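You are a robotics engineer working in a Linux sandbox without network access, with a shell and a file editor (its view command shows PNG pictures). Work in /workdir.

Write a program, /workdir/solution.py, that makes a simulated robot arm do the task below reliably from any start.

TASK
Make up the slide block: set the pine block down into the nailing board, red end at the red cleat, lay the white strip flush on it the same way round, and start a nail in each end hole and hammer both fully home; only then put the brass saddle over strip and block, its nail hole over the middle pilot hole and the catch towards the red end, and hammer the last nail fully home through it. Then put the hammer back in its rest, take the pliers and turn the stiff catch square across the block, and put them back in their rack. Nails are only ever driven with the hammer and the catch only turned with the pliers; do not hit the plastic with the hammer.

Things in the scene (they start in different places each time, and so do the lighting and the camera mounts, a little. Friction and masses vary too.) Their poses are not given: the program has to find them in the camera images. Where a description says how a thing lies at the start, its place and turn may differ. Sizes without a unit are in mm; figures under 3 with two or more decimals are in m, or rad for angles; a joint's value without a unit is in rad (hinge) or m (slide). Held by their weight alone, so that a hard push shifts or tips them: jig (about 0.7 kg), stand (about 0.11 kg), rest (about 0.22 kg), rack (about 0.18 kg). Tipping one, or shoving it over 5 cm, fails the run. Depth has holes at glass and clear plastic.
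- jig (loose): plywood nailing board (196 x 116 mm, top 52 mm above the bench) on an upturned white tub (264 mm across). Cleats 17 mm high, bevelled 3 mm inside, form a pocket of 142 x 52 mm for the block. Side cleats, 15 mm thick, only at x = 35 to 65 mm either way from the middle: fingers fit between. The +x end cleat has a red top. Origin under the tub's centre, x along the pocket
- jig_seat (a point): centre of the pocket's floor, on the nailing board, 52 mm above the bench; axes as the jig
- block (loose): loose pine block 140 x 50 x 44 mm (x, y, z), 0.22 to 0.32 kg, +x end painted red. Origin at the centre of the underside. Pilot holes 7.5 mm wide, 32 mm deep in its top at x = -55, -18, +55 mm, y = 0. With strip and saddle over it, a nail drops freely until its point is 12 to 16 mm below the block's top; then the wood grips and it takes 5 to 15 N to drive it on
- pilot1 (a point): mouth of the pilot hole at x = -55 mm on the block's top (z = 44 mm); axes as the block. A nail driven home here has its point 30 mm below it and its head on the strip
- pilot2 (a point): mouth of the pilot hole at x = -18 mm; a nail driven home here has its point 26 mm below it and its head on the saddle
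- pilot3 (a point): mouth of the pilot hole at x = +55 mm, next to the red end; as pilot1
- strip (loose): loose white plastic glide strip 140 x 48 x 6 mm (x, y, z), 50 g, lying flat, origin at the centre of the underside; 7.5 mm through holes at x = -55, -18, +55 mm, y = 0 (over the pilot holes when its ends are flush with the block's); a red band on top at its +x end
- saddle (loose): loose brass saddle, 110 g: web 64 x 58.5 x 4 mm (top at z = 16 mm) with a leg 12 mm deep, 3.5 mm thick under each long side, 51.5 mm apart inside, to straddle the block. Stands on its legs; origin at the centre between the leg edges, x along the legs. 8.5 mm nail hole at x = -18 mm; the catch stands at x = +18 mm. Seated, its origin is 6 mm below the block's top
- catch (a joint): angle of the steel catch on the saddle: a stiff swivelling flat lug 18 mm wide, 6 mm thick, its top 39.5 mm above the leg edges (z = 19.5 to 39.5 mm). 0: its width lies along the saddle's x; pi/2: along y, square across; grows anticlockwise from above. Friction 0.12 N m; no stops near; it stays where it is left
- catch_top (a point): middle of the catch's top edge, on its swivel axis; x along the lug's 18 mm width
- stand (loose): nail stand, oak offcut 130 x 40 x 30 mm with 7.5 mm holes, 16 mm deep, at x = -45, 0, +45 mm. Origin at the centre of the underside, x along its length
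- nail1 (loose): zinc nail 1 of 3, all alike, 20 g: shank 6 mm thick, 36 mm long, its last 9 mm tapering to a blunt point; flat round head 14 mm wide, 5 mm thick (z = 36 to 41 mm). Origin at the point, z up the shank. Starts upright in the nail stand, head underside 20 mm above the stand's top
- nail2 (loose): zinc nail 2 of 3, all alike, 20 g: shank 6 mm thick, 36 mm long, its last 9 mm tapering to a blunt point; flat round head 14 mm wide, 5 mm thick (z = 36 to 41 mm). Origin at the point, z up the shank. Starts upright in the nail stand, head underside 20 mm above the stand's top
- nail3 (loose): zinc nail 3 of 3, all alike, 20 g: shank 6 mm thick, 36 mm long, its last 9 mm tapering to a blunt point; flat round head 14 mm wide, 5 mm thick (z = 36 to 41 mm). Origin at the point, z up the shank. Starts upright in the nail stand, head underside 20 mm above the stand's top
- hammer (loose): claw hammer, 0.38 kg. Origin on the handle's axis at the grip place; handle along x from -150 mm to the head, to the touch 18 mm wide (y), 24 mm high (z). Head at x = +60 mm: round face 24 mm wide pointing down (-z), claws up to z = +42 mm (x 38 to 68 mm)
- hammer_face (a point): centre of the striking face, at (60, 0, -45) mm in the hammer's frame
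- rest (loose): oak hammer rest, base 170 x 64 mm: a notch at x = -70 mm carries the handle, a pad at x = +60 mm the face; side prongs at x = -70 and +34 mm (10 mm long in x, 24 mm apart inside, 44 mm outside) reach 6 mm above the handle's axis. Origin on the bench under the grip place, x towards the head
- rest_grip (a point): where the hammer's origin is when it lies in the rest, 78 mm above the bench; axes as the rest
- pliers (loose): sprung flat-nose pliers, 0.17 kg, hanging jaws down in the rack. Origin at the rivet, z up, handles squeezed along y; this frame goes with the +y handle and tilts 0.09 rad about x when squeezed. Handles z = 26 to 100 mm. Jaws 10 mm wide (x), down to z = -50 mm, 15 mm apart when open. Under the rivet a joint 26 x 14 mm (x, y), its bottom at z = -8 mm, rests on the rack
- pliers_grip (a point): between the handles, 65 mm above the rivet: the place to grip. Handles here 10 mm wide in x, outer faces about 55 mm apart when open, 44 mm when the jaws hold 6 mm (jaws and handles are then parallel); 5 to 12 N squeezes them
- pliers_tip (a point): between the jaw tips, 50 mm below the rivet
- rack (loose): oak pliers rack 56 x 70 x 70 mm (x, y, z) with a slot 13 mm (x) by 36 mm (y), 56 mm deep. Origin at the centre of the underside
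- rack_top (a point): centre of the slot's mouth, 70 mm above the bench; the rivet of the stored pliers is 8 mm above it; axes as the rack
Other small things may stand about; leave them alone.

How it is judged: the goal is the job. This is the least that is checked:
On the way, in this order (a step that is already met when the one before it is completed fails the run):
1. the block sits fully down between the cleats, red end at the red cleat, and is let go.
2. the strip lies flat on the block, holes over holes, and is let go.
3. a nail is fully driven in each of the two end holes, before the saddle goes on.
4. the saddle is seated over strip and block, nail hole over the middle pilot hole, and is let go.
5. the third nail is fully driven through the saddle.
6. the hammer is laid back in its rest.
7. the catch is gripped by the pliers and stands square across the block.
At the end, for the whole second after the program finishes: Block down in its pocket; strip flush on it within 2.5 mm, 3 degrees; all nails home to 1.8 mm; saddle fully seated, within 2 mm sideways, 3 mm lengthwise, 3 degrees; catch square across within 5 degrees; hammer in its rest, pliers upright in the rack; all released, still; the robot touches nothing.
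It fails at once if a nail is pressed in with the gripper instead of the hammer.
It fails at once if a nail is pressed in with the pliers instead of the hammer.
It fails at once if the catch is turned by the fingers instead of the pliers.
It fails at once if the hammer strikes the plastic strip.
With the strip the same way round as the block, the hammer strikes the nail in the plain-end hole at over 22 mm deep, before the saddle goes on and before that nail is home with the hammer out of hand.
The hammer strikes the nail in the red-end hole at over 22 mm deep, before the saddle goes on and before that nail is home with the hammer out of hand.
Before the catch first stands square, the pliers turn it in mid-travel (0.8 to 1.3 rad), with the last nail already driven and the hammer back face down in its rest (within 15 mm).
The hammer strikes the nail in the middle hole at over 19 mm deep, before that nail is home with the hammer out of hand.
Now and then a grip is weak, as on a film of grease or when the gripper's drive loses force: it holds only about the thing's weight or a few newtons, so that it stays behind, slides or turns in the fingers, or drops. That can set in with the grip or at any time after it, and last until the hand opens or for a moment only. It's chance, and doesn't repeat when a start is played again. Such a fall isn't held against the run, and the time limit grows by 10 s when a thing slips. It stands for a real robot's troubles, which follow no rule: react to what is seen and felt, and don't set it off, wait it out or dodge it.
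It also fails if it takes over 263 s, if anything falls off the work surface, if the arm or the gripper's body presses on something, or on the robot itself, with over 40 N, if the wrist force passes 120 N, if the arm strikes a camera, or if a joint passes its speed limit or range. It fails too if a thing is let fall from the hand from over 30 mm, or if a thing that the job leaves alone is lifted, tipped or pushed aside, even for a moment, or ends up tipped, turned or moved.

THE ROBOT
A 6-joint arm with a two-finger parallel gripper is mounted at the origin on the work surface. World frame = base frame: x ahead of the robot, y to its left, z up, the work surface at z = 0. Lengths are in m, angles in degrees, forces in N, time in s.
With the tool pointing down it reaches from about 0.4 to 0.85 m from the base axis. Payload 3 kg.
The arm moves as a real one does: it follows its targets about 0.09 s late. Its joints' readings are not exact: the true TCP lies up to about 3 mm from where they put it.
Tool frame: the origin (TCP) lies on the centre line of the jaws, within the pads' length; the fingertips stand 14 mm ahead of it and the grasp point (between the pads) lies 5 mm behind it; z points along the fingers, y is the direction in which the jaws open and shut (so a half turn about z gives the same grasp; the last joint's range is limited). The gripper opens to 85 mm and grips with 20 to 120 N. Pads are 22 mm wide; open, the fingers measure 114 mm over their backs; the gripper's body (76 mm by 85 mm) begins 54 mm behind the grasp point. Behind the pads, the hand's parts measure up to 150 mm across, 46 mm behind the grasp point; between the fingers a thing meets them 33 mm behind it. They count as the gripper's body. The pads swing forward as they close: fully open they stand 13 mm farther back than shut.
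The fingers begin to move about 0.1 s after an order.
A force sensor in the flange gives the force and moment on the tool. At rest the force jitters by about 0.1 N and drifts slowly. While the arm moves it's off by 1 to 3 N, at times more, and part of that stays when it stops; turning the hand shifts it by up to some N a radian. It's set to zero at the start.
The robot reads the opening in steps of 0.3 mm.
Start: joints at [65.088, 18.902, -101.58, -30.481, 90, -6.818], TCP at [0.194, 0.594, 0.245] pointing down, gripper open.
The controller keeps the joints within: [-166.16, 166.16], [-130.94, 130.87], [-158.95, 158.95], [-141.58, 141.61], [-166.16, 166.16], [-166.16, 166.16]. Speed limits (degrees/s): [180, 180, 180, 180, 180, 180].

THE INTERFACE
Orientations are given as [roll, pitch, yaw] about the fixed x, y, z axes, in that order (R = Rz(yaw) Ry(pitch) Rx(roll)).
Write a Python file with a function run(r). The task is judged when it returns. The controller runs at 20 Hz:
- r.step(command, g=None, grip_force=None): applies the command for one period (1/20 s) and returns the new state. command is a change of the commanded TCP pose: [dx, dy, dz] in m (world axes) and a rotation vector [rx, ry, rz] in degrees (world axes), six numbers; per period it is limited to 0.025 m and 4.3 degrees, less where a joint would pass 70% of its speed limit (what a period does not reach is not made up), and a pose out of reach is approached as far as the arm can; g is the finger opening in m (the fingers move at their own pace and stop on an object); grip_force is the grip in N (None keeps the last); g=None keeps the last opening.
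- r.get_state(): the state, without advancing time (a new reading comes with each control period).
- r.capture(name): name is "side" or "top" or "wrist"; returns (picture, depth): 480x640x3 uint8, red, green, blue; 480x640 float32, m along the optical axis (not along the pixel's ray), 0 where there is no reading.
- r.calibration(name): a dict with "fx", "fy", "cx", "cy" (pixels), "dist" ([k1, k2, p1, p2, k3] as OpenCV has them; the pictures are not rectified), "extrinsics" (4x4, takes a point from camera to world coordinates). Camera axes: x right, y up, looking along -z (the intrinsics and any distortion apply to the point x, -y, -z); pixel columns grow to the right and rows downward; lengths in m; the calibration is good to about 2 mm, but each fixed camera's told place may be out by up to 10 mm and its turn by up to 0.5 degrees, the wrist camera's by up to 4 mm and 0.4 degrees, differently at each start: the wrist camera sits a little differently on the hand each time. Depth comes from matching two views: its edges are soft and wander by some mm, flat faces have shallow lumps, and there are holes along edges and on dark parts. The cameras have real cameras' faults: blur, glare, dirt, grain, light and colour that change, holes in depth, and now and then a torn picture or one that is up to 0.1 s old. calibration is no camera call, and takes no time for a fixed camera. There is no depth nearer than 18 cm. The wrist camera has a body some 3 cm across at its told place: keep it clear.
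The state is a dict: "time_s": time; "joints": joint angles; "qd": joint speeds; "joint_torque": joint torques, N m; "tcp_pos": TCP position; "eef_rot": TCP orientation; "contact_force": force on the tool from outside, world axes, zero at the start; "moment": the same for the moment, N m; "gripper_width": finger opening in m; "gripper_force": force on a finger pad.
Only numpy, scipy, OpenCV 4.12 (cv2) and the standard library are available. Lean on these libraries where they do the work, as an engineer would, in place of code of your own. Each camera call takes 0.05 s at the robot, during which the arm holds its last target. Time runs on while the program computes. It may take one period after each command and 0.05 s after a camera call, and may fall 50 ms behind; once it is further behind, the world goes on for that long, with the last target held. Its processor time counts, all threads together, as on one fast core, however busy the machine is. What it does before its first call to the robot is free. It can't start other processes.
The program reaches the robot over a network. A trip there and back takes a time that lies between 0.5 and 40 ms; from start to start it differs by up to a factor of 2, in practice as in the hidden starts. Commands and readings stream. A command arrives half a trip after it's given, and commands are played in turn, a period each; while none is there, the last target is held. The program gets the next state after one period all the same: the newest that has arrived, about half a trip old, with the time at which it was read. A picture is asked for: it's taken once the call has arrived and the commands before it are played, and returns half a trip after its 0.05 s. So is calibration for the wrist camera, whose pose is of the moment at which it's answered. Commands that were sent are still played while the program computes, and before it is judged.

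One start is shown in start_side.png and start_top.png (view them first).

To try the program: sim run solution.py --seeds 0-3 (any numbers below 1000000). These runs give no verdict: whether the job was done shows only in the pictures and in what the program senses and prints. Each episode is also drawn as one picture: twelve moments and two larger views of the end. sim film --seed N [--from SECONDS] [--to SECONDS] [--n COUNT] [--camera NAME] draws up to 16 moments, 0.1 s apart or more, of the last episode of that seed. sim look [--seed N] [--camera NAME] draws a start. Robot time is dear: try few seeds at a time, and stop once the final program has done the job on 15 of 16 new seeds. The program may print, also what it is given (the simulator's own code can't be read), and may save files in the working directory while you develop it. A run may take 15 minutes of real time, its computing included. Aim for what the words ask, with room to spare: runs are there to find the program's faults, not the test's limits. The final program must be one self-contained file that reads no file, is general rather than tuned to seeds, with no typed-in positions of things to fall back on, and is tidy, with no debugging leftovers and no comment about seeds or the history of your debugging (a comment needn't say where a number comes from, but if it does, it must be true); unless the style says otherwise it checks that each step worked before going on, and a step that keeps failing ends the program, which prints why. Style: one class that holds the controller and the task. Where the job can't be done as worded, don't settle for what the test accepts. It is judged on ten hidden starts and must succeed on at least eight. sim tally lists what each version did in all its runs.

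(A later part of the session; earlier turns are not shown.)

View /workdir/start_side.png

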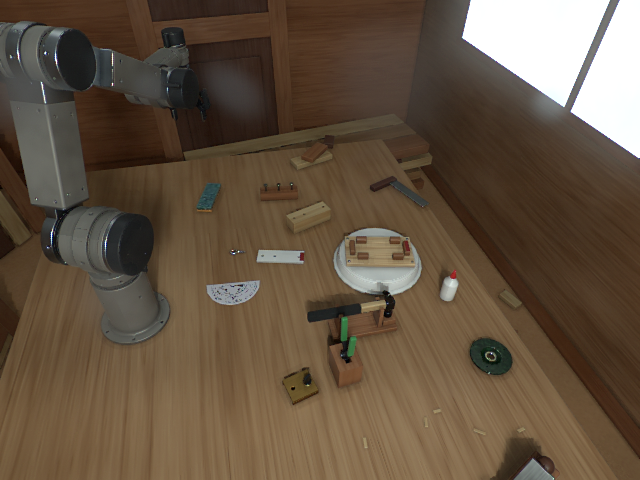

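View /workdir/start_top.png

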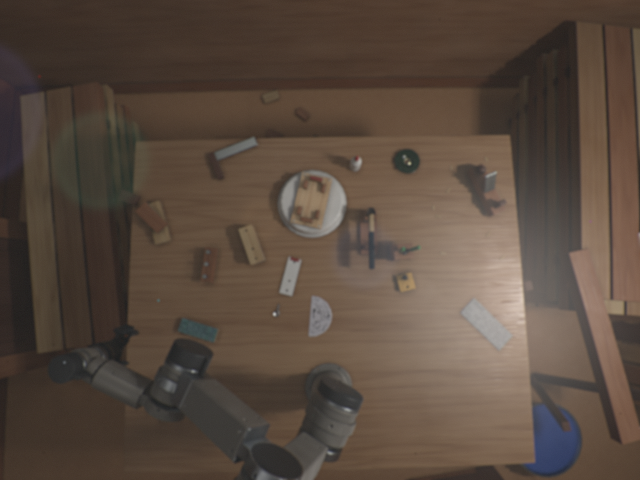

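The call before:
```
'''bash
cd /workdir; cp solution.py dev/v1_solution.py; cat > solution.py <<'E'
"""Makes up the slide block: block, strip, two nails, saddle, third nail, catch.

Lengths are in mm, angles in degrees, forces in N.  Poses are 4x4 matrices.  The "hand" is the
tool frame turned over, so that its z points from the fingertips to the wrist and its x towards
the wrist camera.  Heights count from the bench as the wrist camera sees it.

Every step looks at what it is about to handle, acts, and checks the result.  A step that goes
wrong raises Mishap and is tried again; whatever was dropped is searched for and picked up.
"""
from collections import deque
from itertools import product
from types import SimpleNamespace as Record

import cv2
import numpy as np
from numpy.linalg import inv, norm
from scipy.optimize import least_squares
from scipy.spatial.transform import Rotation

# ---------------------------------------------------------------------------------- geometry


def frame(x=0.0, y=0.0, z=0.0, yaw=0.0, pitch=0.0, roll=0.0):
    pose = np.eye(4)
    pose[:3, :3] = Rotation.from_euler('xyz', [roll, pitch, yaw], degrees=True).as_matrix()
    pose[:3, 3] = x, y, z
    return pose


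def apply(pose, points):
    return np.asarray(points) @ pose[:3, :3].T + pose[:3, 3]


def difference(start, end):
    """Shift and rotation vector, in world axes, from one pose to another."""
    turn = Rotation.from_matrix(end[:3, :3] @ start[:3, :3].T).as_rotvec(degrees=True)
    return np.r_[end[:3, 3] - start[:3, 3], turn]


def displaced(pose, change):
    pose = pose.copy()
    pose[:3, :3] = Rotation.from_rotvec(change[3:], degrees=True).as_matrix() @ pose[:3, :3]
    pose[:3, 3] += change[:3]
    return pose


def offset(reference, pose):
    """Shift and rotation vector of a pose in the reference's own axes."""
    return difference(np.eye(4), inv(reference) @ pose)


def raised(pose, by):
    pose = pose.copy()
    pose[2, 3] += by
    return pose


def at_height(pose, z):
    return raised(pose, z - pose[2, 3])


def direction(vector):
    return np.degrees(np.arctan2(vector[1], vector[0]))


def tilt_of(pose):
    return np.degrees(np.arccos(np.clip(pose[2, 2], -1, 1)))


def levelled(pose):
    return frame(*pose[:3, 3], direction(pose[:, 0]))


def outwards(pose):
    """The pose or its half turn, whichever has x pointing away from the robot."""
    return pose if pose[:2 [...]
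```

                    score += 0.15 * np.sign(self.marks(view, name, pose))
            if score > best_score:
                best_score, best = score, pose
        return best

    def agreement(self, view, name, pose, points, skyline, tolerance):
        """Share of the points on the thing, less the shares of it in empty air or under the ground."""
        shape = THINGS[name].shape
        on_skin = abs(distance(shape, apply(inv(pose), thinned(points, 300)))) < tolerance
        skin = apply(pose, shape.skin[:300])
        depth = self.sample(view, cv2.erode(view.depth, np.ones((3, 3), np.uint8)), skin)
        in_air = depth > apply(inv(view.camera), skin)[:, 2] + 2 * tolerance
        buried = skin[:, 2] < skyline[self.cells(skin)] - 2 * tolerance
        return on_skin.mean() - 1.5 * in_air.mean() - buried.mean()

    def search(self, name):
        """Looks for a thing that has gone astray, first around where it was last known to be."""
        last = self.poses[name][:3, 3]
        self.lift(max(min(70, 280 - self.target[2, 3]), 0))
        radius, bearing = norm(last[:2]), direction(last)
        for out, aside in ((0, 0), (130, 0), (-130, 0), (0, 22), (0, -22), (-130, 25), (-130, -25), (130, 25), (130, -25)):
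            self.opening = WIDE_OPEN
            self.travel(frame(yaw=bearing + aside) @ frame(np.clip(radius + out - 20, 390, 740), 0, 290))
            pose = self.recognise(self.look(), name)
            if pose is not None:
                break
        else:
            raise Mishap(f'cannot find the {name}')
        shape = THINGS[name].shape
        for _ in range(4):
            self.poses[name] = pose
            centre = apply(pose, shape.centre)
            top = apply(pose, shape.skin)[:, 2].max()
            view = self.look_at(frame(*centre[:2], top, direction(centre)), max(68, 0.6 * shape.span), 45)
            before, pose = pose, self.recognise(view, name)
            if pose is None:
                raise Mishap(f'cannot make out how the {name} lies')
            if norm(apply(pose, shape.centre) - apply(before, shape.centre)) < 4:
                break
        if THINGS[name] is NAIL:
            pose = pose @ frame(yaw=direction(pose[2, :2]))
        self.poses[name] = pose
        self.chart([view])
        self.say(f'found the {name} at {pose[:3, 3].round()}, tilted {tilt_of(pose):.0f} degrees')

    # -------------------------------------------------------------------------------- handling

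    def grasp(self, name, hand, width):
        """Closes the fingers, from this hand pose, on a thing that is this wide between them."""
        thing, pose = THINGS[name], self.poses[name]
        grip = inv(hand) @ pose
        inside = apply(grip, thing.shape.skin)
        depth = inside[abs(inside[:, 0]) < 20, 2].max() + fingertip(width)
        self.opening = self.clear_opening(name, width)
        self.swing_over(hand @ frame(z=depth + 6))
        if tilt_of(hand) > 3:
            self.move(hand @ frame(z=depth + 6))
            self.settle()
        self.move(hand @ frame(z=4), speed=150 if tilt_of(hand) > 3 else 300)
        self.settle(0.8)
        if (self.feel([(hand, 20)], 6.0) or 0) > 2.5:
            self.move(hand @ frame(z=depth + 6))
            self.astray.add(name)
            raise Mishap(f'the fingers met something on the way to the {name}')
        self.fingers(width - 14, thing.force)
        if abs(self.width + 1.5 - width) > 4:
            self.fingers(self.clear_opening(name, width))
            self.move(hand @ frame(z=depth + 6))
            self.astray.add(name)
            raise Mishap(f'the fingers missed the {name}')
        grip[[0, 2], 3] = (inv(self.hand) @ pose)[[0, 2], 3]
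        self.held = Record(name=name, pose=grip, width=self.width, opening=self.clear_opening(name, width),
                           outline=thing.shape.skin[:400], usual=abs(offset(thing.grip, inv(grip))).max() < 15,
                           picture=None, slipped=False)
        self.astray.discard(name)

    @staticmethod
    def clear_opening(name, width):
        return getattr(THINGS[name], 'spread', width) + 13

    def let_go(self):
        name = self.held.name
        self.poses[name], self.held = self.hand @ self.held.pose, None
        return name

    def release(self, extra=0.0):
        """Opens the fingers and draws them back off the thing."""
        held = self.held
        inside = apply(held.pose, held.outline)
        self.let_go()
        self.fingers(held.opening + extra)
        self.move(self.target @ frame(z=inside[abs(inside[:, 0]) < 25, 2].max(initial=0) + 18), acceleration=1200)

    def holding(self, pose):
        """The hand pose that puts the held thing at this pose."""
        return pose @ inv(self.held.pose)

    def check_grip(self):
        """Looks whether the held thing has moved in the fingers, and allows for it if it has."""
        held = self.held
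        if held.name == 'pliers':
            self.check_pliers(self.look())
        elif held.usual:
            check = (self.check_hammer if held.name == 'hammer' else
                     self.check_nail if held.name in NAILS else self.check_part)
            check(self.look())

    def check_part(self, view):
        held, thing = self.held, THINGS[self.held.name]
        edges = np.vstack([thing.edges, thing.holes])
        x, y, _ = apply(held.pose, edges[:, :3]).T
        edges = edges[(x > 14) | ((x > -35) & (abs(y) < thing.width / 2 - 7))]
        if held.picture is None:
            held.picture = view
            pose, share = self.fit_edges(view, view.hand @ held.pose, edges, (3, 2, 1.5), True)
            if share > 0.5:
                held.pose = inv(view.hand) @ pose
            return
        _, in_place = self.fit_edges(view, view.hand @ held.pose, edges, (1.5,), True, ())
        pose, share = self.fit_edges(view, view.hand @ held.pose, edges, (5, 4, 3, 2, 1.5), True, (0, 2, 4))
        if share > max(0.55, in_place + 0.2):
            self.say(f'the {held.name} has moved in the fingers')
            held.pose = inv(view.hand) @ pose
        held.slipped = max(share, in_place) < 0.5 or share > in_place + 0.2

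    def check_nail(self, view):
        """Tells from where its point shows against the background how far a nail has slid down."""
        slides = np.arange(-5, 16, 0.5)
        line = apply(view.hand @ self.held.pose, grid((0,), (0,), -slides) + (1, 0, 0))
        depth = self.sample(view, view.depth, line)
        covered = depth < apply(inv(view.camera), line)[:, 2] + 6
        slide = slides[0] + 0.5 * covered.sum()
        self.say(f'  nail slide {slide}')
        if 3 < slide < slides[-1]:
            self.say(f'the {self.held.name} has slid down in the fingers')
            self.held.pose = self.held.pose @ frame(z=-slide)

    def check_hammer(self, view):
        """Compares the claws, dark against the handle, with the picture taken when it was grasped."""
        held, grey = self.held, np.sqrt(view.colour.mean(2) + 5)
        corners = self.pixels(view, apply(view.hand @ held.pose, grid((33, 50), (-9, 9), (40,))))
        (left, top), (right, bottom) = corners.min(0).astype(int), corners.max(0).astype(int)
        if held.picture is None:
            held.picture = grey[top:bottom, left:right]
            return
        match = cv2.matchTemplate(grey[top - 50:bottom + 50, left - 3:right + 3], held.picture,
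                                  cv2.TM_CCOEFF_NORMED).max(1)
        self.say(f'  hammer match {match.max():.2f} at {match.argmax() - 50}, in place {match[44:57].max():.2f}')
        if match[44:57].max() < max(0.45, match.max() - 0.05):
            held.slipped = True
            raise Mishap('the hammer has turned in the fingers')

    def check_pliers(self, view):
        """Fits the squeezed pliers to what stands out from the scene under the fingers."""
        held, shape = self.held, THINGS['pliers'].shut
        points = apply(inv(view.hand), view.points[view.height > self.widened(self.skyline(), 6)[self.cells(view.points)] + 3])
        points = points[(abs(points[:, 1]) < 22) & (norm(points, axis=1) < 170)]
        if len(points) < 150:
            return
        fits = [self.fit_solid(thinned(points, 500), shape, held.pose, (0, 2, 4))]
        if fits[0][1] < 0.75:
            fits += [self.fit_solid(thinned(points, 300), shape, frame(z=-drop, pitch=pitch) @ held.pose, (0, 2, 4), 1.3)
                     for drop in (0, 12, 24) for pitch in (-25, -10, 0, 10, 25)]
        pose, share = max(fits, key=lambda fit: fit[1])
        self.say(f'  pliers {share:.2f} {len(points)} {offset(held.pose, pose).round(1)}')
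        if share > 0.6 and norm(apply(pose, (0, 0, -50)) - apply(held.pose, (0, 0, -50))) > 0.8:
            held.pose = pose

    def insert(self, pose, hover, tight, shifts=((0, 0),), force=4.0, slack=2.0):
        """Lowers the held thing from `hover` above a pose, slowly for the first `tight` mm.  If it is
        stopped short, tries the other shifts; at worst it ends resting on whatever is in the way."""
        self.swing_over(raised(self.holding(pose), hover))
        self.check_grip()
        if self.held.slipped:
            hover, tight = hover + 10, tight + 10
        for x, y in (*shifts, (0, 0)) if len(shifts) > 1 else shifts:
            goal = self.holding(displaced(pose, np.r_[levelled(pose)[:3, :2] @ (x, y), 0, 0, 0]))
            self.lift(max(goal[2, 3] + hover - self.target[2, 3], 0))
            self.move(raised(goal, hover), speed=250)
            self.settle(0.4)
            short = self.feel([(raised(goal, max(hover - tight, 0.4)), 12), (raised(goal, 0.4), 25)], force)
            self.say(f'  insert {self.held.name} {x, y} short {short} error {difference(goal, self.hand).round(2)}')
            if short is None or short < slack:
                return True
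            hover, tight = min(hover, short + 3), min(tight, 8)
        return False

    def set_down(self, pose):
        """Lowers the held thing to a pose, or until it rests on something, and lets it go."""
        self.travel(raised(self.holding(pose), 12))
        self.feel([(raised(self.holding(pose), -2), 12)])
        self.astray.add(self.held.name)
        self.release()

    # -------------------------------------------------------------------- picking up after a fall

    def grasps(self, name, pose, skyline, wide):
        """Grasps (hand pose, width) that can be made on a thing at this pose."""
        thing, found = THINGS[name], []
        for (axis, width, places), side in product(thing.holds, (1, -1)):
            jaws = side * pose[:3, :3] @ axis
            if abs(jaws[2]) > 0.8:
                continue
            upright, opening = np.eye(4), self.clear_opening(name, width)
            across = np.cross(jaws, Z_AXIS) / norm(jaws[:2])
            upright[:3, :3] = np.c_[across, jaws, np.cross(across, jaws)]
            for place, pitch in product(apply(pose, places), (0, -15, 15, -30, 30, -45, 45, -55, 55)):
                hand = frame(*place) @ upright @ frame(pitch=pitch) @ frame(z=fingertip(width) - 13)
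                tips = apply(hand, finger_points(opening, width))
                hand = raised(hand, max(0.9 - np.min(tips[:, 2] - skyline[self.cells(tips)]), 0))
                x, y, z = apply(inv(hand), place)
                inside = apply(inv(hand) @ pose, thing.shape.skin[:600])
                fouls = ((inside[:, 2] > 33) & (abs(inside[:, 0]) < 24)) | ((inside[:, 2] > 52) & (abs(inside[:, 0]) < 100))
                if (tilt_of(hand) < 60 and abs(x) < 8 and abs(y) < 2 and z > 2.5 - fingertip(width)
                        and not fouls.any() and self.room(hand, opening, width, skyline, wide)[1] > 2):
                    found.append((hand, width, tilt_of(hand) + norm(place - apply(pose, places[0])) / 2))
        return found

    def plan_transfer(self, name, pose, goals):
        """The easiest (hand pose, width, goal) that takes a thing to one of the (goal, cost) pairs."""
        skyline = self.skyline(name)
        wide, options = self.widened(skyline, 9), []
        for hand, width, cost in self.grasps(name, pose, skyline, wide):
            for goal, goal_cost in goals:
                placed = goal @ inv(pose) @ hand
                if tilt_of(placed) < 72:
                    turn = abs(direction(placed[:, 0]) - direction(hand[:, 0]))
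                    options.append((cost + goal_cost + tilt_of(placed) + min(turn, 360 - turn) / 10,
                                    hand, width, goal, placed))
        for _, hand, width, goal, placed in sorted(options, key=lambda option: option[0])[:400]:
            tips, body = self.room(placed, self.clear_opening(name, width), width, skyline, wide)
            if tips > 0 and body > 4 and all(self.solve(raised(end, 110)) is not None for end in (hand, placed)):
                return hand, width, goal
        return None

    def bench_places(self, name, rests, turns=range(0, 360, 30)):
        """Free (pose, cost) pairs for a thing, where the parts lay at the start."""
        shape, wide, places = THINGS[name].shape, self.widened(self.skyline(name), 12), []
        for home, (pitch, roll), turn in product(self.homes.values(), rests, turns):
            pose = frame(yaw=direction(home[:, 3]) + turn, pitch=pitch, roll=roll)
            skin = apply(pose, shape.skin[:400])
            pose[:3, 3] = np.r_[home[:2, 3] - apply(pose, shape.centre)[:2], -skin[:, 2].min()]
            if wide[self.cells(skin + pose[:3, 3])].max() < 3:
                places.append((pose, norm(home[:2, 3] - self.poses[name][:2, 3]) / 20))
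        return places

    def salvage(self, name, goals):
        """Picks up a thing however it lies, so that it can go to one of the goals; returns that goal.
        If no one grasp serves, it first lays the thing down in a handier way."""
        for _ in range(3):
            plan = self.plan_transfer(name, self.poses[name], goals)
            if plan:
                self.grasp(name, *plan[:2])
                self.lift(15, speed=60)
                return plan[2]
            stops = self.bench_places(name, THINGS[name].rests)
            for _ in range(12):
                plan = self.plan_transfer(name, self.poses[name], stops)
                if not plan or self.plan_transfer(name, plan[2], goals):
                    break
                stops = [stop for stop in stops if norm(difference(stop[0], plan[2])[3:]) > 20]
            if not plan:
                break
            self.grasp(name, *plan[:2])
            self.lift(15, speed=60)
            self.set_down(plan[2])
            self.search(name)
        raise Mishap(f'cannot get a hold on the {name} as it lies')

    def put_aside(self):
        """Empties the hand after a mishap."""
        name = self.held.name
        if name == 'hammer':
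            self.return_hammer()
        elif name == 'pliers':
            self.return_pliers()
        else:
            self.lift(20, speed=80)
            places = self.bench_places(name, [(0, 0)], (0, -45, 45, 90, -90, 180))
            places = [pose for pose, _ in places if self.solve(self.holding(pose)) is not None]
            self.set_down(places[0] if places else self.hand @ self.held.pose)

    # --------------------------------------------------------------------------------- the job

    def survey(self):
        scores, views = dict.fromkeys(('jig', 'block', 'strip', 'stand', 'saddle', 'hammer', 'rack'), 0.0), []
        for radius, bearing in SURVEY:
            if len(views) >= 3 and min(scores.values()) > 0:
                break
            self.move(frame(yaw=bearing) @ frame(radius, 0, 390))
            self.settle(2.0)
            views.append(self.look())
            for name in (name for name in scores if scores[name] < 0.8):
                score, pose = self.detect_hammer(views[-1]) if name == 'hammer' else self.detect(views[-1], name)
                if score > scores[name]:
                    scores[name], self.poses[name] = score, pose
        if min(scores.values()) == 0:
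            raise Mishap('cannot find the ' + ', '.join(name for name in scores if not scores[name]))
        for name in ('stand', 'rack'):
            self.poses[name] = outwards(self.poses[name])
        self.poses['rest'] = at_height(self.poses['hammer'], 0)
        self.poses['pliers'] = raised(self.poses['rack'], 78)
        for name, (hole, _, _) in NAILS.items():
            self.poses[name] = self.poses['stand'] @ frame(hole, 0, 14)
        self.homes = {name: self.poses[name] for name in ('block', 'strip', 'saddle')}
        self.hammer_at_start = self.poses['hammer']
        self.chart(views)

    def calibrate(self):
        """Finds how the camera really sits on the hand, from three views of the strip, and how far
        below it the fingertips are, by feeling for the bench on either side of the strip."""
        strip, shots = outwards(self.poses['strip']), []
        for stance in (frame(-20, 0, 140, -45) @ frame(-20, 60), frame(-20, 0, 140, 45) @ frame(-20, -60),
                       frame(-35, 0, 100)):
            stance = strip @ stance
            self.travel(at_height(stance, max(stance[2, 3], self.safe_height(stance, stance))))
            view = self.look()
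            pose, share = self.measure(view, 'strip', self.poses['strip'])
            if share < 0.4:
                raise Mishap('cannot see the strip well enough to calibrate the camera')
            slope = np.linalg.lstsq(np.c_[view.bench[:, :2], np.ones(len(view.bench))], view.bench[:, 2])[0]
            corners = apply(pose, grid((-50, 50), (-50, 50), (6,)))
            corners[:, 2] += (corners[:, :2] - pose[:2, 3]) @ slope[:2]
            shots.append((view.hand, apply(inv(view.camera), corners)))

        def scatter(change):
            seen = np.array([apply(hand @ displaced(self.mount, change), corners) for hand, corners in shots])
            seen[..., 2] -= seen[..., 2].mean(1, keepdims=True)
            return np.r_[(seen - seen.mean(0)).ravel(), change * (0.01, 0.01, 1, 0.1, 0.1, 0.1)]

        fit = least_squares(scatter, np.zeros(6))
        self.say(f'  mount {fit.x.round(2)} {abs(fit.fun[:-6]).max():.2f}')
        if abs(fit.fun[:-6]).max() > 0.6:
            raise Mishap('the views of the strip do not agree')
        self.mount = displaced(self.mount, fit.x)
        self.poses['strip'], _ = self.measure(self.look(), 'strip', pose)
        self.opening = 62.0
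        touching = at_height(outwards(self.poses['strip']), fingertip(self.opening))
        self.travel(raised(touching, 7))
        short = self.feel([(raised(touching, -8), 7)])
        if short is None:
            raise Mishap('cannot feel the bench')
        self.say(f'  bench {short - 8:.2f}')
        self.mount = raised(self.mount, short - 8)
        self.shift_heights(8 - short)

    def review(self):
        """Measures the jig afresh; what has been built on it moves with it."""
        view = self.look_at(self.poses['jig'], 165)
        jig, share = self.measure(view, 'jig', self.poses['jig'], (10, 5, 3))
        if share < 0.45:
            share, jig = self.detect(view, 'jig')
            if jig is None:
                raise Mishap('cannot make out the jig')
        moved = jig @ inv(self.poses['jig'])
        if len(self.assembled) == 1 or abs(offset(self.poses['jig'], jig)).max() > 0.5:
            for name in self.assembled:
                self.poses[name] = moved @ self.poses[name]
        return view

    def pick(self, name):
        """Picks up the block, the strip or the saddle, standing it up again first if it has fallen."""
        thing, had_fallen = THINGS[name], name in self.astray
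        for _ in range(4):
            if name in self.astray:
                self.search(name)
                if tilt_of(self.poses[name]) < 3:
                    self.poses[name] = levelled(self.poses[name])
            pose, skyline = self.poses[name], self.skyline(name)
            tips, body = self.room(pose @ thing.grip, thing.width + 13, thing.width, skyline, self.widened(skyline, 6))
            self.say(f'  room {name} {tips:.1f} {body:.1f}')
            if tilt_of(pose) > 3 or body < -3 or (name in self.astray and tips < -0.5):
                self.set_down(self.salvage(name, self.bench_places(name, [(0, 0)], range(-90, 91, 30))))
                continue
            if had_fallen:
                self.review()
            view = self.look_at(pose, thing.top + 85, 35 if name != 'saddle' else 45)
            pose, share = self.measure(view, name, pose)
            if share > 0.55 and self.lies_flat(view, name, pose):
                self.poses[name] = pose
                self.grasp(name, pose @ thing.grip, thing.width)
                return self.check_grip()
            self.astray.add(name)
        raise Mishap(f'cannot stand the {name} up')

    def inspect(self, name, seat, tolerance):
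        """Checks that a part just let go lies flat, with its ends within the tolerance of its seat."""
        thing = THINGS[name]
        view = self.look_at(seat, thing.top + 85, 35 if name != 'saddle' else 45)
        if name == 'block':
            self.poses['jig'], _ = self.measure(view, 'jig', self.poses['jig'])
            seat = raised(self.poses['jig'], POCKET_FLOOR)
        pose, share = self.measure(view, name, seat)
        ends = grid((-0.4 * thing.size[0], 0.4 * thing.size[0]), (0,), (0,))
        miss = norm(apply(pose, ends) - apply(seat, ends), axis=1).max()
        self.say(f'  {name} placed {offset(seat, pose).round(2)} share {share:.2f} flat {self.lies_flat(view, name, pose)} marks {self.marks(view, name, pose):.2f}')
        if share < 0.55 or miss > tolerance or not self.lies_flat(view, name, pose) or self.marks(view, name, pose) < 0:
            self.astray.add(name)
            raise Mishap(f'the {name} does not sit right')
        self.poses[name] = pose
        self.assembled.add(name)

    def place_block(self):
        if 'block' not in self.astray:
            self.chart([self.review()])
        self.pick('block')
        seat = raised(self.poses['jig'], POCKET_FLOOR)
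        self.insert(seat, 19, 7, ((0, 0), (-1.3, 0), (1.3, 0), (0, -1.3), (0, 1.3)))
        self.release()
        self.inspect('block', seat, 2.5)

    def place_strip(self):
        self.pick('strip')
        seat = raised(self.poses['block'], BLOCK_TOP)
        self.insert(seat, 3, 3)
        self.release()
        self.inspect('strip', seat, 1.1)

    def place_saddle(self):
        view, block = self.review(), self.poses['block']
        outline, share = self.fit_edges(view, block, rectangle(140, 50, BLOCK_TOP + 2), (5, 3))
        self.say(f'  block outline {offset(block, outline).round(2)} {share:.2f}')
        if share > 0.6:
            # The strip hides the block's edge and adds to the outline, so both estimates count.
            self.poses['block'] = displaced(block, difference(block, outline) / 2)
        self.pick('saddle')
        seat = raised(self.poses['block'], BLOCK_TOP - 6)
        self.insert(seat, 14, 10, ((0, 0), (0, 0.7), (0, -0.7), (0, 1.4), (0, -1.4), (0, 2.1), (0, -2.1)))
        self.release()
        self.inspect('saddle', seat, 1.7)

    def pilot(self, name):
        """The mouth of a nail's pilot hole."""
        return self.poses['block'] @ frame(NAILS[name][1], 0, BLOCK_TOP)

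    def nail_proud(self, view, name):
        """How far a nail in its pilot hole still has to go, or None if it is not there."""
        pilot, cover = self.pilot(name), NAILS[name][2]
        head = self.find_head(view, pilot, cover + 3, cover + 30)
        if head is None or norm(head[:2]) > 6.5:
            return None
        around = np.array([self.spot(view, view.height, pilot, x, y, cover) for x in (-6, 0, 6) for y in (-17, 17)])
        around = around[abs(around - pilot[2, 3] - cover) < 2] - pilot[2, 3]
        proud = head[2] - HEAD - (np.median(around) if len(around) else cover)
        self.poses[name] = pilot @ frame(*head[:2], cover + proud + HEAD - NAIL_LENGTH)
        self.say(f'  {name} head {head.round(1)} proud {proud:.2f}')
        return proud

    def nail_stands(self, name):
        proud = self.nail_proud(self.look_at(self.pilot(name), 100, 55), name)
        if proud is not None:
            self.astray.discard(name)
            self.assembled.add(name)
        return proud is not None

    def pick_nail(self, name):
        """Takes a nail from the stand; returns False if it is not there."""
        view = self.look_at(self.poses['stand'], 125)
        stand, share = self.measure(view, 'stand', self.poses['stand'], (10, 5, 3))
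        if share < 0.5:
            return False
        self.poses['stand'] = stand
        hole = stand @ frame(NAILS[name][0], 0, 14)
        head = self.find_head(view, hole, 34, 46)
        if head is None:
            return False
        # The pads straighten a nail that leans sideways, but not one that leans along the stand.
        lean = np.degrees(np.arctan2(head[0], 34)) if abs(head[0]) > 1.5 else 0
        self.poses[name] = hole @ frame(head[0], 0, NAIL_LENGTH, pitch=lean) @ frame(z=-NAIL_LENGTH)
        self.grasp(name, hole @ frame(head[0]) @ NAIL.grip, NAIL.width)
        self.lift(20, speed=80)
        return True

    def start_nail(self, name):
        """Stands a nail in its hole, no deeper than it drops by itself."""
        near = norm(self.poses[name][:2, 3] - self.pilot(name)[:2, 3]) < 60
        if name in self.astray and near and self.nail_stands(name):
            return
        goal = self.pilot(name) @ frame(z=-13.5)
        by_stand = norm(self.poses[name][:2, 3] - self.poses['stand'][:2, 3]) < 120
        if not (by_stand and self.pick_nail(name)):
            self.search(name)
            goal = self.salvage(name, [(goal @ frame(yaw=turn), 0) for turn in range(0, 360, 30)])
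        shifts = ((0, 0), (-2.5, 0), (2.5, 0), (0, -2.2), (0, 2.2), (-5, 0), (5, 0), (-7.5, 0), (7.5, 0))
        if not self.insert(goal, NAILS[name][2] + 16, NAILS[name][2] + 9, shifts, 2.5, 5):
            raise Mishap(f'the {name} does not find its hole')
        self.release(12)
        if not self.nail_stands(name):
            self.astray.add(name)
            raise Mishap(f'the {name} does not stand in its hole')

    def hammer_rests(self):
        """Measures the rest, and the hammer if it is there; returns whether it lies in it properly."""
        view = self.look_at(self.poses['rest'] @ frame(-10), 200, 25)
        shape, seat = THINGS['hammer'].shape, raised(self.poses['rest'], 78)
        hammer, share = self.track(view.points[view.height > 85.5], shape, seat, (0, 1, 5))
        others = view.points[abs(view.height - 45) < 41]
        others = others[distance(shape, apply(inv(hammer), others)) > 2.5]
        rest, rest_share = self.track(others, THINGS['rest'].shape, self.poses['rest'], (0, 1, 5))
        if rest_share < 0.6:
            raise Mishap('cannot make out the hammer rest')
        self.poses['rest'] = rest
        x, y, _, _, _, turn = offset(rest, hammer)
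        claws = self.find_claws(view, hammer)
        self.say(f'  hammer {share:.2f} rest {rest_share:.2f} {x:.1f} {y:.1f} {turn:.1f} claws {claws}')
        if share < 0.75 or abs(x) > 12 or abs(y) > 4 or abs(turn) > 4 or not claws:
            self.astray.add('hammer')
            return False
        self.poses['hammer'] = hammer
        self.astray.discard('hammer')
        return True

    def find_claws(self, view, hammer):
        """Whether the claws stand straight up and the handle lies at its height."""
        claws = apply(inv(hammer), view.points[view.height > 108])
        claws = claws[norm(claws[:, :2] - (48, 0), axis=1) < 35]
        handle = [self.spot(view, view.height, hammer, x, 0, 12) for x in (-60, -30, 0, 25)]
        return len(claws) > 30 and abs(claws[:, 1].mean()) < 5 and abs(np.median(handle) - 89.5) < 2.5

    def rest_hammer(self):
        """Makes sure that the hammer lies in its rest, fetching it from wherever it has fallen."""
        fetched = False
        for _ in range(4):
            if self.hammer_rests():
                return fetched
            self.search('hammer')
            seat, fetched = raised(self.poses['rest'], 78), True
            goal = self.salvage('hammer', [(seat @ frame(roll=roll), 3 * abs(roll))
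                                           for roll in (0, -20, 20, -28, 28, -36, 36)])
            self.insert(goal, 26, 26)
            self.release()
        raise Mishap('the hammer does not lie in its rest')

    def take_hammer(self):
        if self.rest_hammer():
            self.review()
            self.hammer_rests()
        self.grasp('hammer', self.poses['hammer'] @ THINGS['hammer'].grip, 18)
        self.check_grip()
        self.lift(12, speed=60)
        self.wait(0.15)
        self.check_grip()

    def drive(self, name):
        """Hammers a nail home, a few mm a blow, and looks at it from beside the hammer."""
        pilot, cover = self.pilot(name), NAILS[name][2]
        for harder in (0, 0.8, 1.6):
            x, y, z = offset(pilot, self.poses[name])[:3]
            proud = z + NAIL_LENGTH - HEAD - cover
            home = self.holding(pilot @ frame(x / 2 + 1, y / 2, cover + HEAD) @ inv(FACE))
            self.swing_over(raised(home, proud + 17))
            for gap in (*np.arange(proud - 4, 0, -4), -1.5 - harder, -2 - harder):
                self.move(raised(home, max(gap, -2) + 21), acceleration=3000)
                self.wait(0.1)
                self.check_grip()
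                self.move(raised(home, gap), acceleration=5000)
                self.wait(0.15)
            self.lift(22, acceleration=3000)
            self.travel(home @ frame(0, 45, 45), 2.0)
            proud = self.nail_proud(self.look(), name)
            if proud is None:
                raise Mishap(f'cannot see the {name} in its hole')
            if proud < 0.7:
                return self.driven.add(name)
        raise Mishap(f'the {name} does not go home')

    def hammer_nails(self, *names):
        if not self.driven.issuperset(names):
            self.take_hammer()
            for name in names:
                if name not in self.driven:
                    self.drive(name)
            self.return_hammer()
        self.rest_hammer()

    def hammer_from_side(self):
        """How the hammer hangs in the fingers, by the side camera.  That camera's error of place is
        taken from where it saw the hammer at the start."""
        lens, shape = self.camera_model('side'), THINGS['hammer'].shape

        def cloud(depth):
            points = cv2.transform(lens.rays * cv2.medianBlur(depth, 3)[..., None] * 1000, lens.pose[:3])[depth > 0]
            return points[norm(points - self.poses['rest'][:3, 3], axis=1) < 400]

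        first, start = cloud(self.side_depth), self.hammer_at_start
        first[:, 2] -= (bench := np.median(first[abs(first[:, 2]) < 20, 2]))
        seen, _ = self.track(first[first[:, 2] > 65], shape, start, (0, 1, 2), 25, 2.5)
        points = cloud(self.robot.capture('side')[1]) + start[:3, 3] - seen[:3, 3] - bench * Z_AXIS
        points = apply(inv(self.hand), points[points[:, 2] > self.widened(self.skyline(), 15)[self.cells(points)] + 8])
        x, y, z = points.T
        points = points[(abs(y) < 22) & (abs(x) < 190) & (z < 160) & ((abs(x) > 24) | (z < -20))
                        & ((z < 45) | (x < -55))]
        if len(points) < 40:
            return self.held.pose
        fits = [self.fit_solid(thinned(points, 300), shape, frame(z=-3, pitch=pitch) @ self.held.pose, (0, 2, 4), 2.5)
                for pitch in (-25, -10, 0, 12, 25, 40)]
        pose, share = max(fits, key=lambda fit: fit[1])
        self.say(f'  side {share:.2f} {len(points)} {offset(self.held.pose, pose).round(1)}')
        return pose

    def return_hammer(self):
        held, seat = self.held, raised(self.poses['rest'], 78)
        if not held.slipped:
            self.insert(seat, 21, 6, ((0, 0), (0, 2.5), (0, -2.5)), slack=4)
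            return self.release()
        # It may hang head down: set the rim of its face on the pad, then let it turn level in a light grip.
        over = seat @ THINGS['hammer'].grip
        if norm(self.target[:2, 3] - over[:2, 3]) > 15 or self.target[2, 3] > over[2, 3] + 20:
            held.outline = np.vstack([apply(frame(z=-8, pitch=pitch), held.outline) for pitch in (-10, 20, 42)])
            self.lift(30)
            self.travel(raised(over, 62))
            held.pose = self.hammer_from_side()
            pitch, pivot, rim = offset(np.eye(4), held.pose)[4], inv(held.pose)[:3, 3], frame(70, 0, -45)
            held.outline = THINGS['hammer'].shape.skin[:400]

            def hand_at(angle):
                return frame(*apply(seat @ frame(-2) @ rim @ frame(pitch=angle) @ inv(rim), pivot), direction(seat[:, 0]))

            pitch = max(pitch, 0)
            self.move(at_height(hand_at(pitch), self.target[2, 3]))
            self.move(raised(hand_at(pitch), 14), speed=120)
            self.settle()
            self.feel([(raised(hand_at(pitch), -3), 15)], 2.5)
            self.grip_force = 20.0
            self.wait(0.2)
            self.feel([(hand_at(angle), 30) for angle in np.linspace(pitch, 0, 6)], 25.0)
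            held.pose = inv(self.hand) @ seat
        else:
            self.grip_force = 20.0
            self.feel([(over, 25)], 15.0)
        self.release()

    def pliers_stand(self):
        """Measures the rack; returns whether the pliers stand upright in it."""
        view = self.look_at(self.poses['rack'], 225, 60)
        rack, share = self.measure(view, 'rack', self.poses['rack'], (10, 5, 3))
        if share < 0.4:
            raise Mishap('cannot make out the rack')
        self.poses['rack'], stored = rack, raised(rack, 78)
        pose, share = self.track(view.points[view.height > 75], THINGS['pliers'].shape, stored, (0, 1, 2, 3, 4))
        change = offset(stored, pose)
        self.say(f'  pliers in rack {share:.2f} {change.round(1)}')
        if share < 0.6 or abs(change[2]) > 4 or abs(change[:2]).max() > 9 or abs(change[3:]).max() > 9:
            self.astray.add('pliers')
            return False
        self.poses['pliers'] = pose
        self.astray.discard('pliers')
        return True

    def rack_pliers(self):
        """Makes sure that the pliers stand in their rack, fetching them from wherever they have fallen."""
        fetched = False
        for _ in range(3):
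            if self.pliers_stand():
                return fetched
            self.search('pliers')
            stored, fetched = raised(self.poses['rack'], 78), True
            self.return_pliers(self.salvage('pliers', [(stored @ frame(yaw=turn), 0) for turn in (0, 180)]))
        raise Mishap('the pliers do not stand in their rack')

    def return_pliers(self, stored=None):
        if stored is None:
            stored = raised(self.poses['rack'], 78)
            stored = stored if self.held.usual else stored @ frame(yaw=180 * ((self.hand @ self.held.pose)[:2, 0] @ stored[:2, 0] < 0))
        self.opening = THINGS['pliers'].width - 14
        self.insert(stored, 46, 9, [(x, 0) for x in (0, -2, 2, -4, 4, -6, 6, -8, 8)], 3.0, 4)
        self.release()

    def catch_angle(self):
        """Looks straight down on the catch; also measures the saddle afresh."""
        saddle = self.poses['saddle']
        if self.held:
            self.travel(frame(*apply(saddle, (18, 0, 0))[:2], self.target[2, 3], direction(self.target[:, 0])) @ frame(-65))
            view = self.look()
        else:
            view = self.look_at(saddle @ frame(18), 112, 65)
        measured, share = self.measure(view, 'saddle', saddle)
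        if share > 0.55:
            saddle = self.poses['saddle'] = measured
        lug = apply(inv(saddle), view.points[abs(view.height - saddle[2, 3] - 39) < 3])
        lug = lug[norm(lug[:, :2] - (18, 0), axis=1) < 13, :2]
        if len(lug) < 60:
            raise Mishap('cannot see the catch')
        angle = direction(np.linalg.eigh(np.cov(lug.T))[1][:, 1])
        pose, share = self.fit_edges(view, saddle @ frame(18, yaw=angle), rectangle(18, 6, 39.5, step=0.5), (2.5, 2))
        self.say(f'  catch {angle:.1f} {direction((inv(saddle) @ pose)[:, 0]):.1f} {share:.2f} {len(lug)}')
        if share > 0.5:
            angle = direction((inv(saddle) @ pose)[:, 0])
        return (angle + 45) % 180 - 45

    def twist(self, angle):
        """Grips the catch, which stands at this angle, with the pliers and turns it square."""
        pliers, held = THINGS['pliers'], self.held
        swivel = self.poses['saddle'] @ frame(18, 0, 73)
        self.swing_over(raised(self.holding(swivel @ frame(yaw=angle)), 19))
        self.check_grip()
        start = self.holding(swivel @ frame(yaw=angle))
        self.move(raised(start, 19), speed=200)
        self.fingers(54)
        self.settle(0.5)
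        if (self.feel([(start, 25)]) or 0) > 8:
            self.fingers(pliers.width - 14)
            self.lift(10)
            raise Mishap('the pliers do not go over the catch')
        self.fingers(pliers.width - 14, 50)
        self.say(f'  pliers on the catch {self.width:.1f}')
        if self.width > pliers.width + 2.5:
            end = 90 + 2.2 * np.sign(90 - angle)  # the pliers wind up a little in the fingers
            self.follow(lambda u: self.holding(swivel @ frame(yaw=angle + (end - angle) * u)))
            self.wait(0.3)
        for _ in range(3):
            down = self.target
            self.fingers(54)
            self.lift(19, speed=80)
            self.wait(0.1)
            self.fingers(pliers.width - 14, pliers.force)
            if self.width < pliers.width + 2.5:
                return
            # The jaws still hold the catch, so the pliers stayed behind: take a fresh grip where they stand.
            self.say('the pliers have slid down in the fingers')
            self.fingers(held.opening - 8)
            self.move(raised(down, -3), speed=80)
            self.fingers(pliers.width - 14)
        raise Mishap('the pliers do not come off the catch')

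    def turn_catch(self):
        if 'pliers' in self.astray and self.rack_pliers():
            self.review()
        angle = self.catch_angle()
        if abs(angle - 90) > 3:
            self.rack_pliers()
            self.grasp('pliers', self.poses['pliers'] @ THINGS['pliers'].grip, THINGS['pliers'].width)
            self.lift(48, speed=120)
            for _ in range(3):
                self.twist(angle)
                angle = self.catch_angle()
                if abs(angle - 90) <= 3:
                    break
            else:
                raise Mishap('the catch does not turn square')
            self.return_pliers()
        self.rack_pliers()

    def attempt(self, what, step, *arguments):
        """Tries a step until it works; returns False if it keeps failing."""
        for _ in range(TRIES):
            try:
                if self.held:
                    self.put_aside()
                step(*arguments)
                self.say(f'{what}: done')
                return True
            except Mishap as mishap:
                self.say(f'{what}: {mishap}')
        self.say(f'giving up: {what} has failed {TRIES} times')
        return False

    def run(self):
        steps = (('finding the things', self.survey),
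                 ('calibrating', self.calibrate),
                 ('setting the block', self.place_block),
                 ('laying the strip', self.place_strip),
                 ('starting the red end nail', self.start_nail, 'nail 1'),
                 ('starting the plain end nail', self.start_nail, 'nail 2'),
                 ('hammering the end nails', self.hammer_nails, 'nail 1', 'nail 2'),
                 ('seating the saddle', self.place_saddle),
                 ('starting the middle nail', self.start_nail, 'nail 3'),
                 ('hammering the middle nail', self.hammer_nails, 'nail 3'),
                 ('turning the catch', self.turn_catch))
        if all(self.attempt(*step) for step in steps):
            self.say('the slide block is made up')


def run(r):
    SlideBlockMaker(r).run()
E
python3 - <<'E'
s=open('dev/harness.py').read()
s=s.replace("im, d = s.r.capture(n); m = s.m\n","im, d = s.r.capture(n); m = s.m\n        if m is None: s.first = d; return im, d\n")
s=s.replace("held=None if m.held is None else dict(vars(m.held)))","astray=set(m.astray), ground=m.ground.astype(np.float16), first=s.first if n == 'side' else None, start=getattr(m, 'hammer_at_start', None), held=None if m.held is None else {k: (v if k != 'picture' or isinstance(v, np.ndarray) or v is None else True) for k, v in vars(m.held).items()})")
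open('dev/harness.py','w').write(s)
s=open('dev/off.py').read()
s=s.replace("def capture(s,n): return s.s['im'],s.s['d']","def capture(s,n): return s.s['im'],s.s['d']")
s=s.replace("m.poses=s['poses'];","m.poses=dict(s['poses']);m.ground=s.get('ground',m.ground).astype(np.float32);m.astray=s.get('astray',set());")
open('dev/off.py','w').write(s)
E
cat > dev/t1.py <<'E'
import sys,time;t0=time.time();sys.path.insert(0,'dev')
from off import *
print('import',time.time()-t0)
for run in ('s1','s2','s3','s4','s5'):
    for i in range(4):
        m,v=at(run,i)
        if not load(run,i)['tag'].startswith('survey'):continue
        t0=time.time();o=[]
        for n in ('jig','block','strip','stand','saddle','rack','hammer'):
            sc,p=m.detect_hammer(v) if n=='hammer' else m.detect(v,n)
            if p is not None:o.append(f'{n} {sc:.2f} {p[:2,3].round(0)} {direction(p[:,0]):.0f}')
        print(run,i,'%.2f'%(time.time()-t0),*o,sep=' | ')
for run,ids in (('s1',(25,32,42,47)),('s2',(25,32,42,47)),('s4',(25,32,42))):
    for i in ids:
        m,v=at(run,i);m.poses.setdefault('rest',at_height(m.poses['hammer'],0));m.look_at=lambda *a:v;t0=time.time();m.hammer_rests();print(run,i,m.poses['rest'][:2,3],'%.2f'%(time.time()-t0))
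for run in ('s1','s2'):
    for i in (49,57):
        m,v=at(run,i);m.look_at=lambda *a:v;m.pliers_stand()
    for i in (48,58):
        m,v=at(run,i);m.look_at=lambda *a:v;m.catch_angle()
    for i in (51,55,56):
        m,v=at(run,i);m.poses.pop('hammer');t0=time.time();m.check_pliers(v);print(time.time()-t0)
for run in ('s1','s2','s4'):
    for i in (19,23,40):
        m,v=at(run,i);m.held.pose=load(run,i-1)['held']['pose'];m.check_nail(v)
    for ids in ((26,27,28,29,30,31),(43,44,45,46)):
        pic=None
        for i in ids:
            if run=='s4' and i>42:continue
            m,v=at(run,i);m.held.picture=pic
            try:m.check_hammer(v)
            except Mishap as e:print(e)
            pic=m.held.picture
    for i in (10,14,35):
        m,v=at(run,i);m.held.picture=None;p0=m.held.pose;m.check_part(v);h=m.held;m,v=at(run,i+1);m.held=h;p1=h.pose;t0=time.time();m.check_part(v);print(run,h.name,offset(p0,p1),h.slipped,'%.3f'%(time.time()-t0))
E
python3 dev/t1.py
```

```text
import 0.636768102645874
s1 | 0 | 0.08 | block 0.78 [435. 209.] 5 | strip 0.81 [628. 219.] 13 | stand 0.84 [419. 463.] 180
s1 | 1 | 0.13 | jig 0.85 [644.  29.] 15 | strip 0.90 [634. 220.] 13 | hammer 0.95 [ 536. -244.] 0
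s1 | 2 | 0.09 | saddle 0.90 [ 360. -328.] 2 | hammer 0.96 [ 543. -244.] 0
s1 | 3 | 0.14 | block 0.87 [445. 209.] 5 | strip 0.64 [637. 218.] -167 | saddle 0.91 [ 357. -326.] 3 | rack 0.75 [ 506. -390.] 180 | hammer 0.95 [ 540. -245.] -0
s2 | 0 | 0.08 | block 0.78 [547. 175.] -20 | strip 0.77 [345. 241.] -10 | stand 0.76 [553. 390.] 170
s2 | 1 | 0.11 | jig 0.60 [495. -22.] -15 | block 0.82 [550. 178.] -21 | stand 0.62 [558. 393.] 171 | hammer 0.96 [ 533. -225.] 0
s2 | 2 | 0.10 | saddle 0.82 [ 322. -377.] -9 | hammer 0.98 [ 538. -224.] 1
s2 | 3 | 0.13 | jig 0.78 [497. -24.] -15 | block 0.84 [552. 176.] -21 | saddle 0.90 [ 320. -378.] -7 | rack 0.77 [ 479. -419.] 173 | hammer 0.96 [ 536. -226.] 1
s3 | 0 | 0.07 | block 0.70 [555. 113.] -12 | strip 0.84 [521. 240.] -2 | stand 0.88 [451. 410.] 19
s3 | 1 | 0.12 | jig 0.75 [574. -83.] 2 | block 0.87 [560. 113.] -12 | strip 0.72 [526. 241.] -1 | stand 0.64 [455. 411.] 20 | rack 0.56 [ 586. -282.] 8
s3 | 2 | 0.13 | jig 0.75 [579. -86.] 2 | saddle 0.91 [ 473. -396.] 12 | hammer 0.93 [ 382. -243.] 2
s3 | 3 | 0.16 | jig 0.77 [576. -86.] 2 | block 0.93 [563. 110.] -12 | strip 0.70 [528. 239.] -1 | saddle 0.89 [ 471. -394.] 13 | rack 0.69 [ 588. -285.] 7 | hammer 0.95 [ 380. -244.] 3
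s4 | 0 | 0.11 | jig 0.68 [570. 102.] -15 | block 0.77 [407. 351.] -4 | strip 0.92 [608. 310.] 8 | stand 0.86 [505. 448.] 8
s4 | 1 | 0.16 | jig 0.83 [575. 102.] -15 | strip 0.77 [611. 311.] 8 | saddle 0.81 [ 509. -312.] -17 | rack 0.81 [ 661. -251.] 167
s4 | 2 | 0.10 | saddle 0.81 [ 512. -316.] -18 | rack 0.75 [ 664. -253.] 168 | hammer 0.98 [ 495. -103.] 2
s4 | 3 | 0.11 | jig 0.71 [577. 100.] -15 | saddle 0.86 [ 511. -315.] -17 | hammer 0.97 [ 493. -103.] 2
s5 | 0 | 0.07 | block 0.83 [561. 331.] -8 | strip 0.80 [384. 356.] -9 | stand 0.92 [498. 428.] 180
s5 | 1 | 0.11 | jig 0.81 [678. -37.] -8 | block 0.91 [567. 330.] -7 | stand 0.62 [505. 428.] 180 | rack 0.73 [ 578. -264.] -0
s5 | 2 | 0.12 | jig 0.53 [682. -42.] 172 | saddle 0.94 [ 434. -329.] 7 | rack 0.81 [ 583. -268.] 180 | hammer 0.96 [ 406. -222.] -3
s5 | 3 | 0.10 | saddle 0.73 [ 432. -328.] 7 | rack 0.69 [ 581. -267.] 180 | hammer 0.94 [ 404. -222.] -4
 65.7 s:   hammer 0.96 rest 0.96 2.0 -0.6 -0.2 claws True
s1 25 [ 539.73 -248.8 ] 0.08
 91.5 s:   hammer 0.95 rest 0.98 -0.5 0.7 0.5 claws True
s1 32 [ 539.85 -248.87] 0.08
119.8 s:   hammer 0.95 rest 0.96 -0.8 -0.4 -0.3 claws True
s1 42 [ 539.93 -248.99] 0.08
137.6 s:   hammer 0.94 rest 0.96 -0.2 0.2 0.8 claws True
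s1 47 [ 539.8  -248.57] 0.05
 65.9 s:   hammer 0.94 rest 0.95 2.2 0.1 0.7 claws True
s2 25 [ 537.25 -225.08] 0.08
 85.3 s:   hammer 0.96 rest 0.95 -4.8 0.2 0.1 claws True
s2 32 [ 537.17 -225.07] 0.07
114.5 s:   hammer 0.93 rest 0.95 -5.3 0.7 0.7 claws True
s2 42 [ 537.37 -225.32] 0.08
130.9 s:   hammer 0.96 rest 0.95 0.9 0.7 0.0 claws True
s2 47 [ 537.39 -225.25] 0.07
 63.9 s:   hammer 0.97 rest 0.94 2.0 0.4 0.3 claws True
s4 25 [ 489.59 -104.55] 0.07
 86.7 s:   hammer 0.95 rest 0.95 0.8 0.9 1.3 claws True
s4 32 [ 491.8  -104.42] 0.08
114.7 s:   hammer 0.96 rest 0.96 0.8 0.4 0.2 claws True
s4 42 [ 492.   -104.76] 0.06
141.7 s:   pliers in rack 0.97 [ 0.1 -0.3  0.7 -0.1  0.4  0. ]
160.9 s:   pliers in rack 0.97 [ 0.7 -0.2  0.3 -0.3  0.4  0. ]
139.4 s:   catch -153.6 -154.4 1.00 419
163.0 s:   catch 86.7 86.1 1.00 425
147.7 s:   pliers 0.85 2365 [ 0.3  0.  -0.3  0.   0.1  0. ]
0.025630950927734375
153.1 s:   pliers 0.95 1526 [ 0.6  0.  -0.6  0.   0.1  0. ]
0.024891138076782227
156.3 s:   pliers 0.96 2138 [ 0.6  0.  -0.2  0.   0.   0. ]
0.02476048469543457
135.0 s:   pliers in rack 0.97 [-0.1  0.   0.7  0.1  0.7  0. ]
155.2 s:   pliers in rack 0.97 [-0.5 -0.3  0.9 -0.1  1.   0. ]
132.6 s:   catch -148.6 -148.1 1.00 390
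157.2 s:   catch 91.2 92.3 1.00 437
140.4 s:   pliers 0.87 2387 [0.6 0.  0.2 0.  0.5 0. ]
0.01898789405822754
146.9 s:   pliers 0.96 2193 [0.6 0.  0.2 0.  0.6 0. ]
0.018485307693481445
150.1 s:   pliers 0.94 2196 [0.4 0.  0.2 0.  0.8 0. ]
0.016415834426879883
 47.3 s:   nail slide 8.5
 47.3 s: the nail has slid down in the fingers
 59.9 s:   nail slide 8.0
 59.9 s: the nail has slid down in the fingers
113.8 s:   nail slide 5.0
113.8 s: the nail has slid down in the fingers
 70.3 s:   hammer match 0.73 at 0, in place 0.73
 76.8 s:   hammer match 0.70 at 0, in place 0.70
 78.3 s:   hammer match 0.78 at 0, in place 0.78
 84.9 s:   hammer match 0.78 at 0, in place 0.78
 87.4 s:   hammer match 1.00 at 0, in place 1.00
124.8 s:   hammer match 0.76 at 0, in place 0.76
131.3 s:   hammer match 0.77 at 0, in place 0.77
133.7 s:   hammer match 1.00 at 0, in place 1.00
s1 block [ 0.58 -0.08  0.   -0.    0.    0.16] False 0.021
s1 strip [ 0.18  0.06  0.    0.   -0.    0.07] False 0.018
101.3 s: the saddle has moved in the fingers
s1 saddle [ 0.35  0.17 -0.    0.   -0.   -0.05] True 0.013
 46.9 s:   nail slide 7.5
 46.9 s: the nail has slid down in the fingers
 59.2 s:   nail slide 6.0
 59.2 s: the nail has slid down in the fingers
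107.5 s:   nail slide 7.5
107.5 s: the nail has slid down in the fingers
 71.1 s:   hammer match 0.85 at 10, in place 0.84
 74.8 s:   hammer match 0.77 at 2, in place 0.77
 76.2 s:   hammer match 0.80 at 0, in place 0.80
 79.9 s:   hammer match 0.75 at -1, in place 0.75
 82.2 s:   hammer match 0.92 at -8, in place 0.92
119.7 s:   hammer match 0.85 at 9, in place 0.85
124.9 s:   hammer match 0.86 at 10, in place 0.85
127.2 s:   hammer match 0.99 at 0, in place 0.99
s2 block [-0.01  0.62 -0.   -0.   -0.    0.03] False 0.014
s2 strip [-0.22  0.4   0.   -0.    0.    0.27] False 0.013
s2 saddle [0.17 0.5  0.   0.   0.   0.48] False 0.010
 45.5 s:   nail slide 9.5
 45.5 s: the nail has slid down in the fingers
 57.1 s:   nail slide 6.5
 57.1 s: the nail has slid down in the fingers
107.2 s:   nail slide 8.0
107.2 s: the nail has slid down in the fingers
 69.2 s:   hammer match 0.87 at 1, in place 0.87
 74.4 s:   hammer match 0.87 at 1, in place 0.87
 75.7 s:   hammer match 0.90 at 1, in place 0.90
 80.8 s:   hammer match 0.90 at 1, in place 0.90
 83.0 s:   hammer match 1.00 at 0, in place 1.00
s4 block [ 0.   -0.15  0.   -0.    0.    0.26] False 0.013
s4 strip [ 0.03 -0.21  0.   -0.    0.    0.27] False 0.012
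s4 saddle [ 0.39  0.09  0.    0.   -0.    0.35] False 0.013
```

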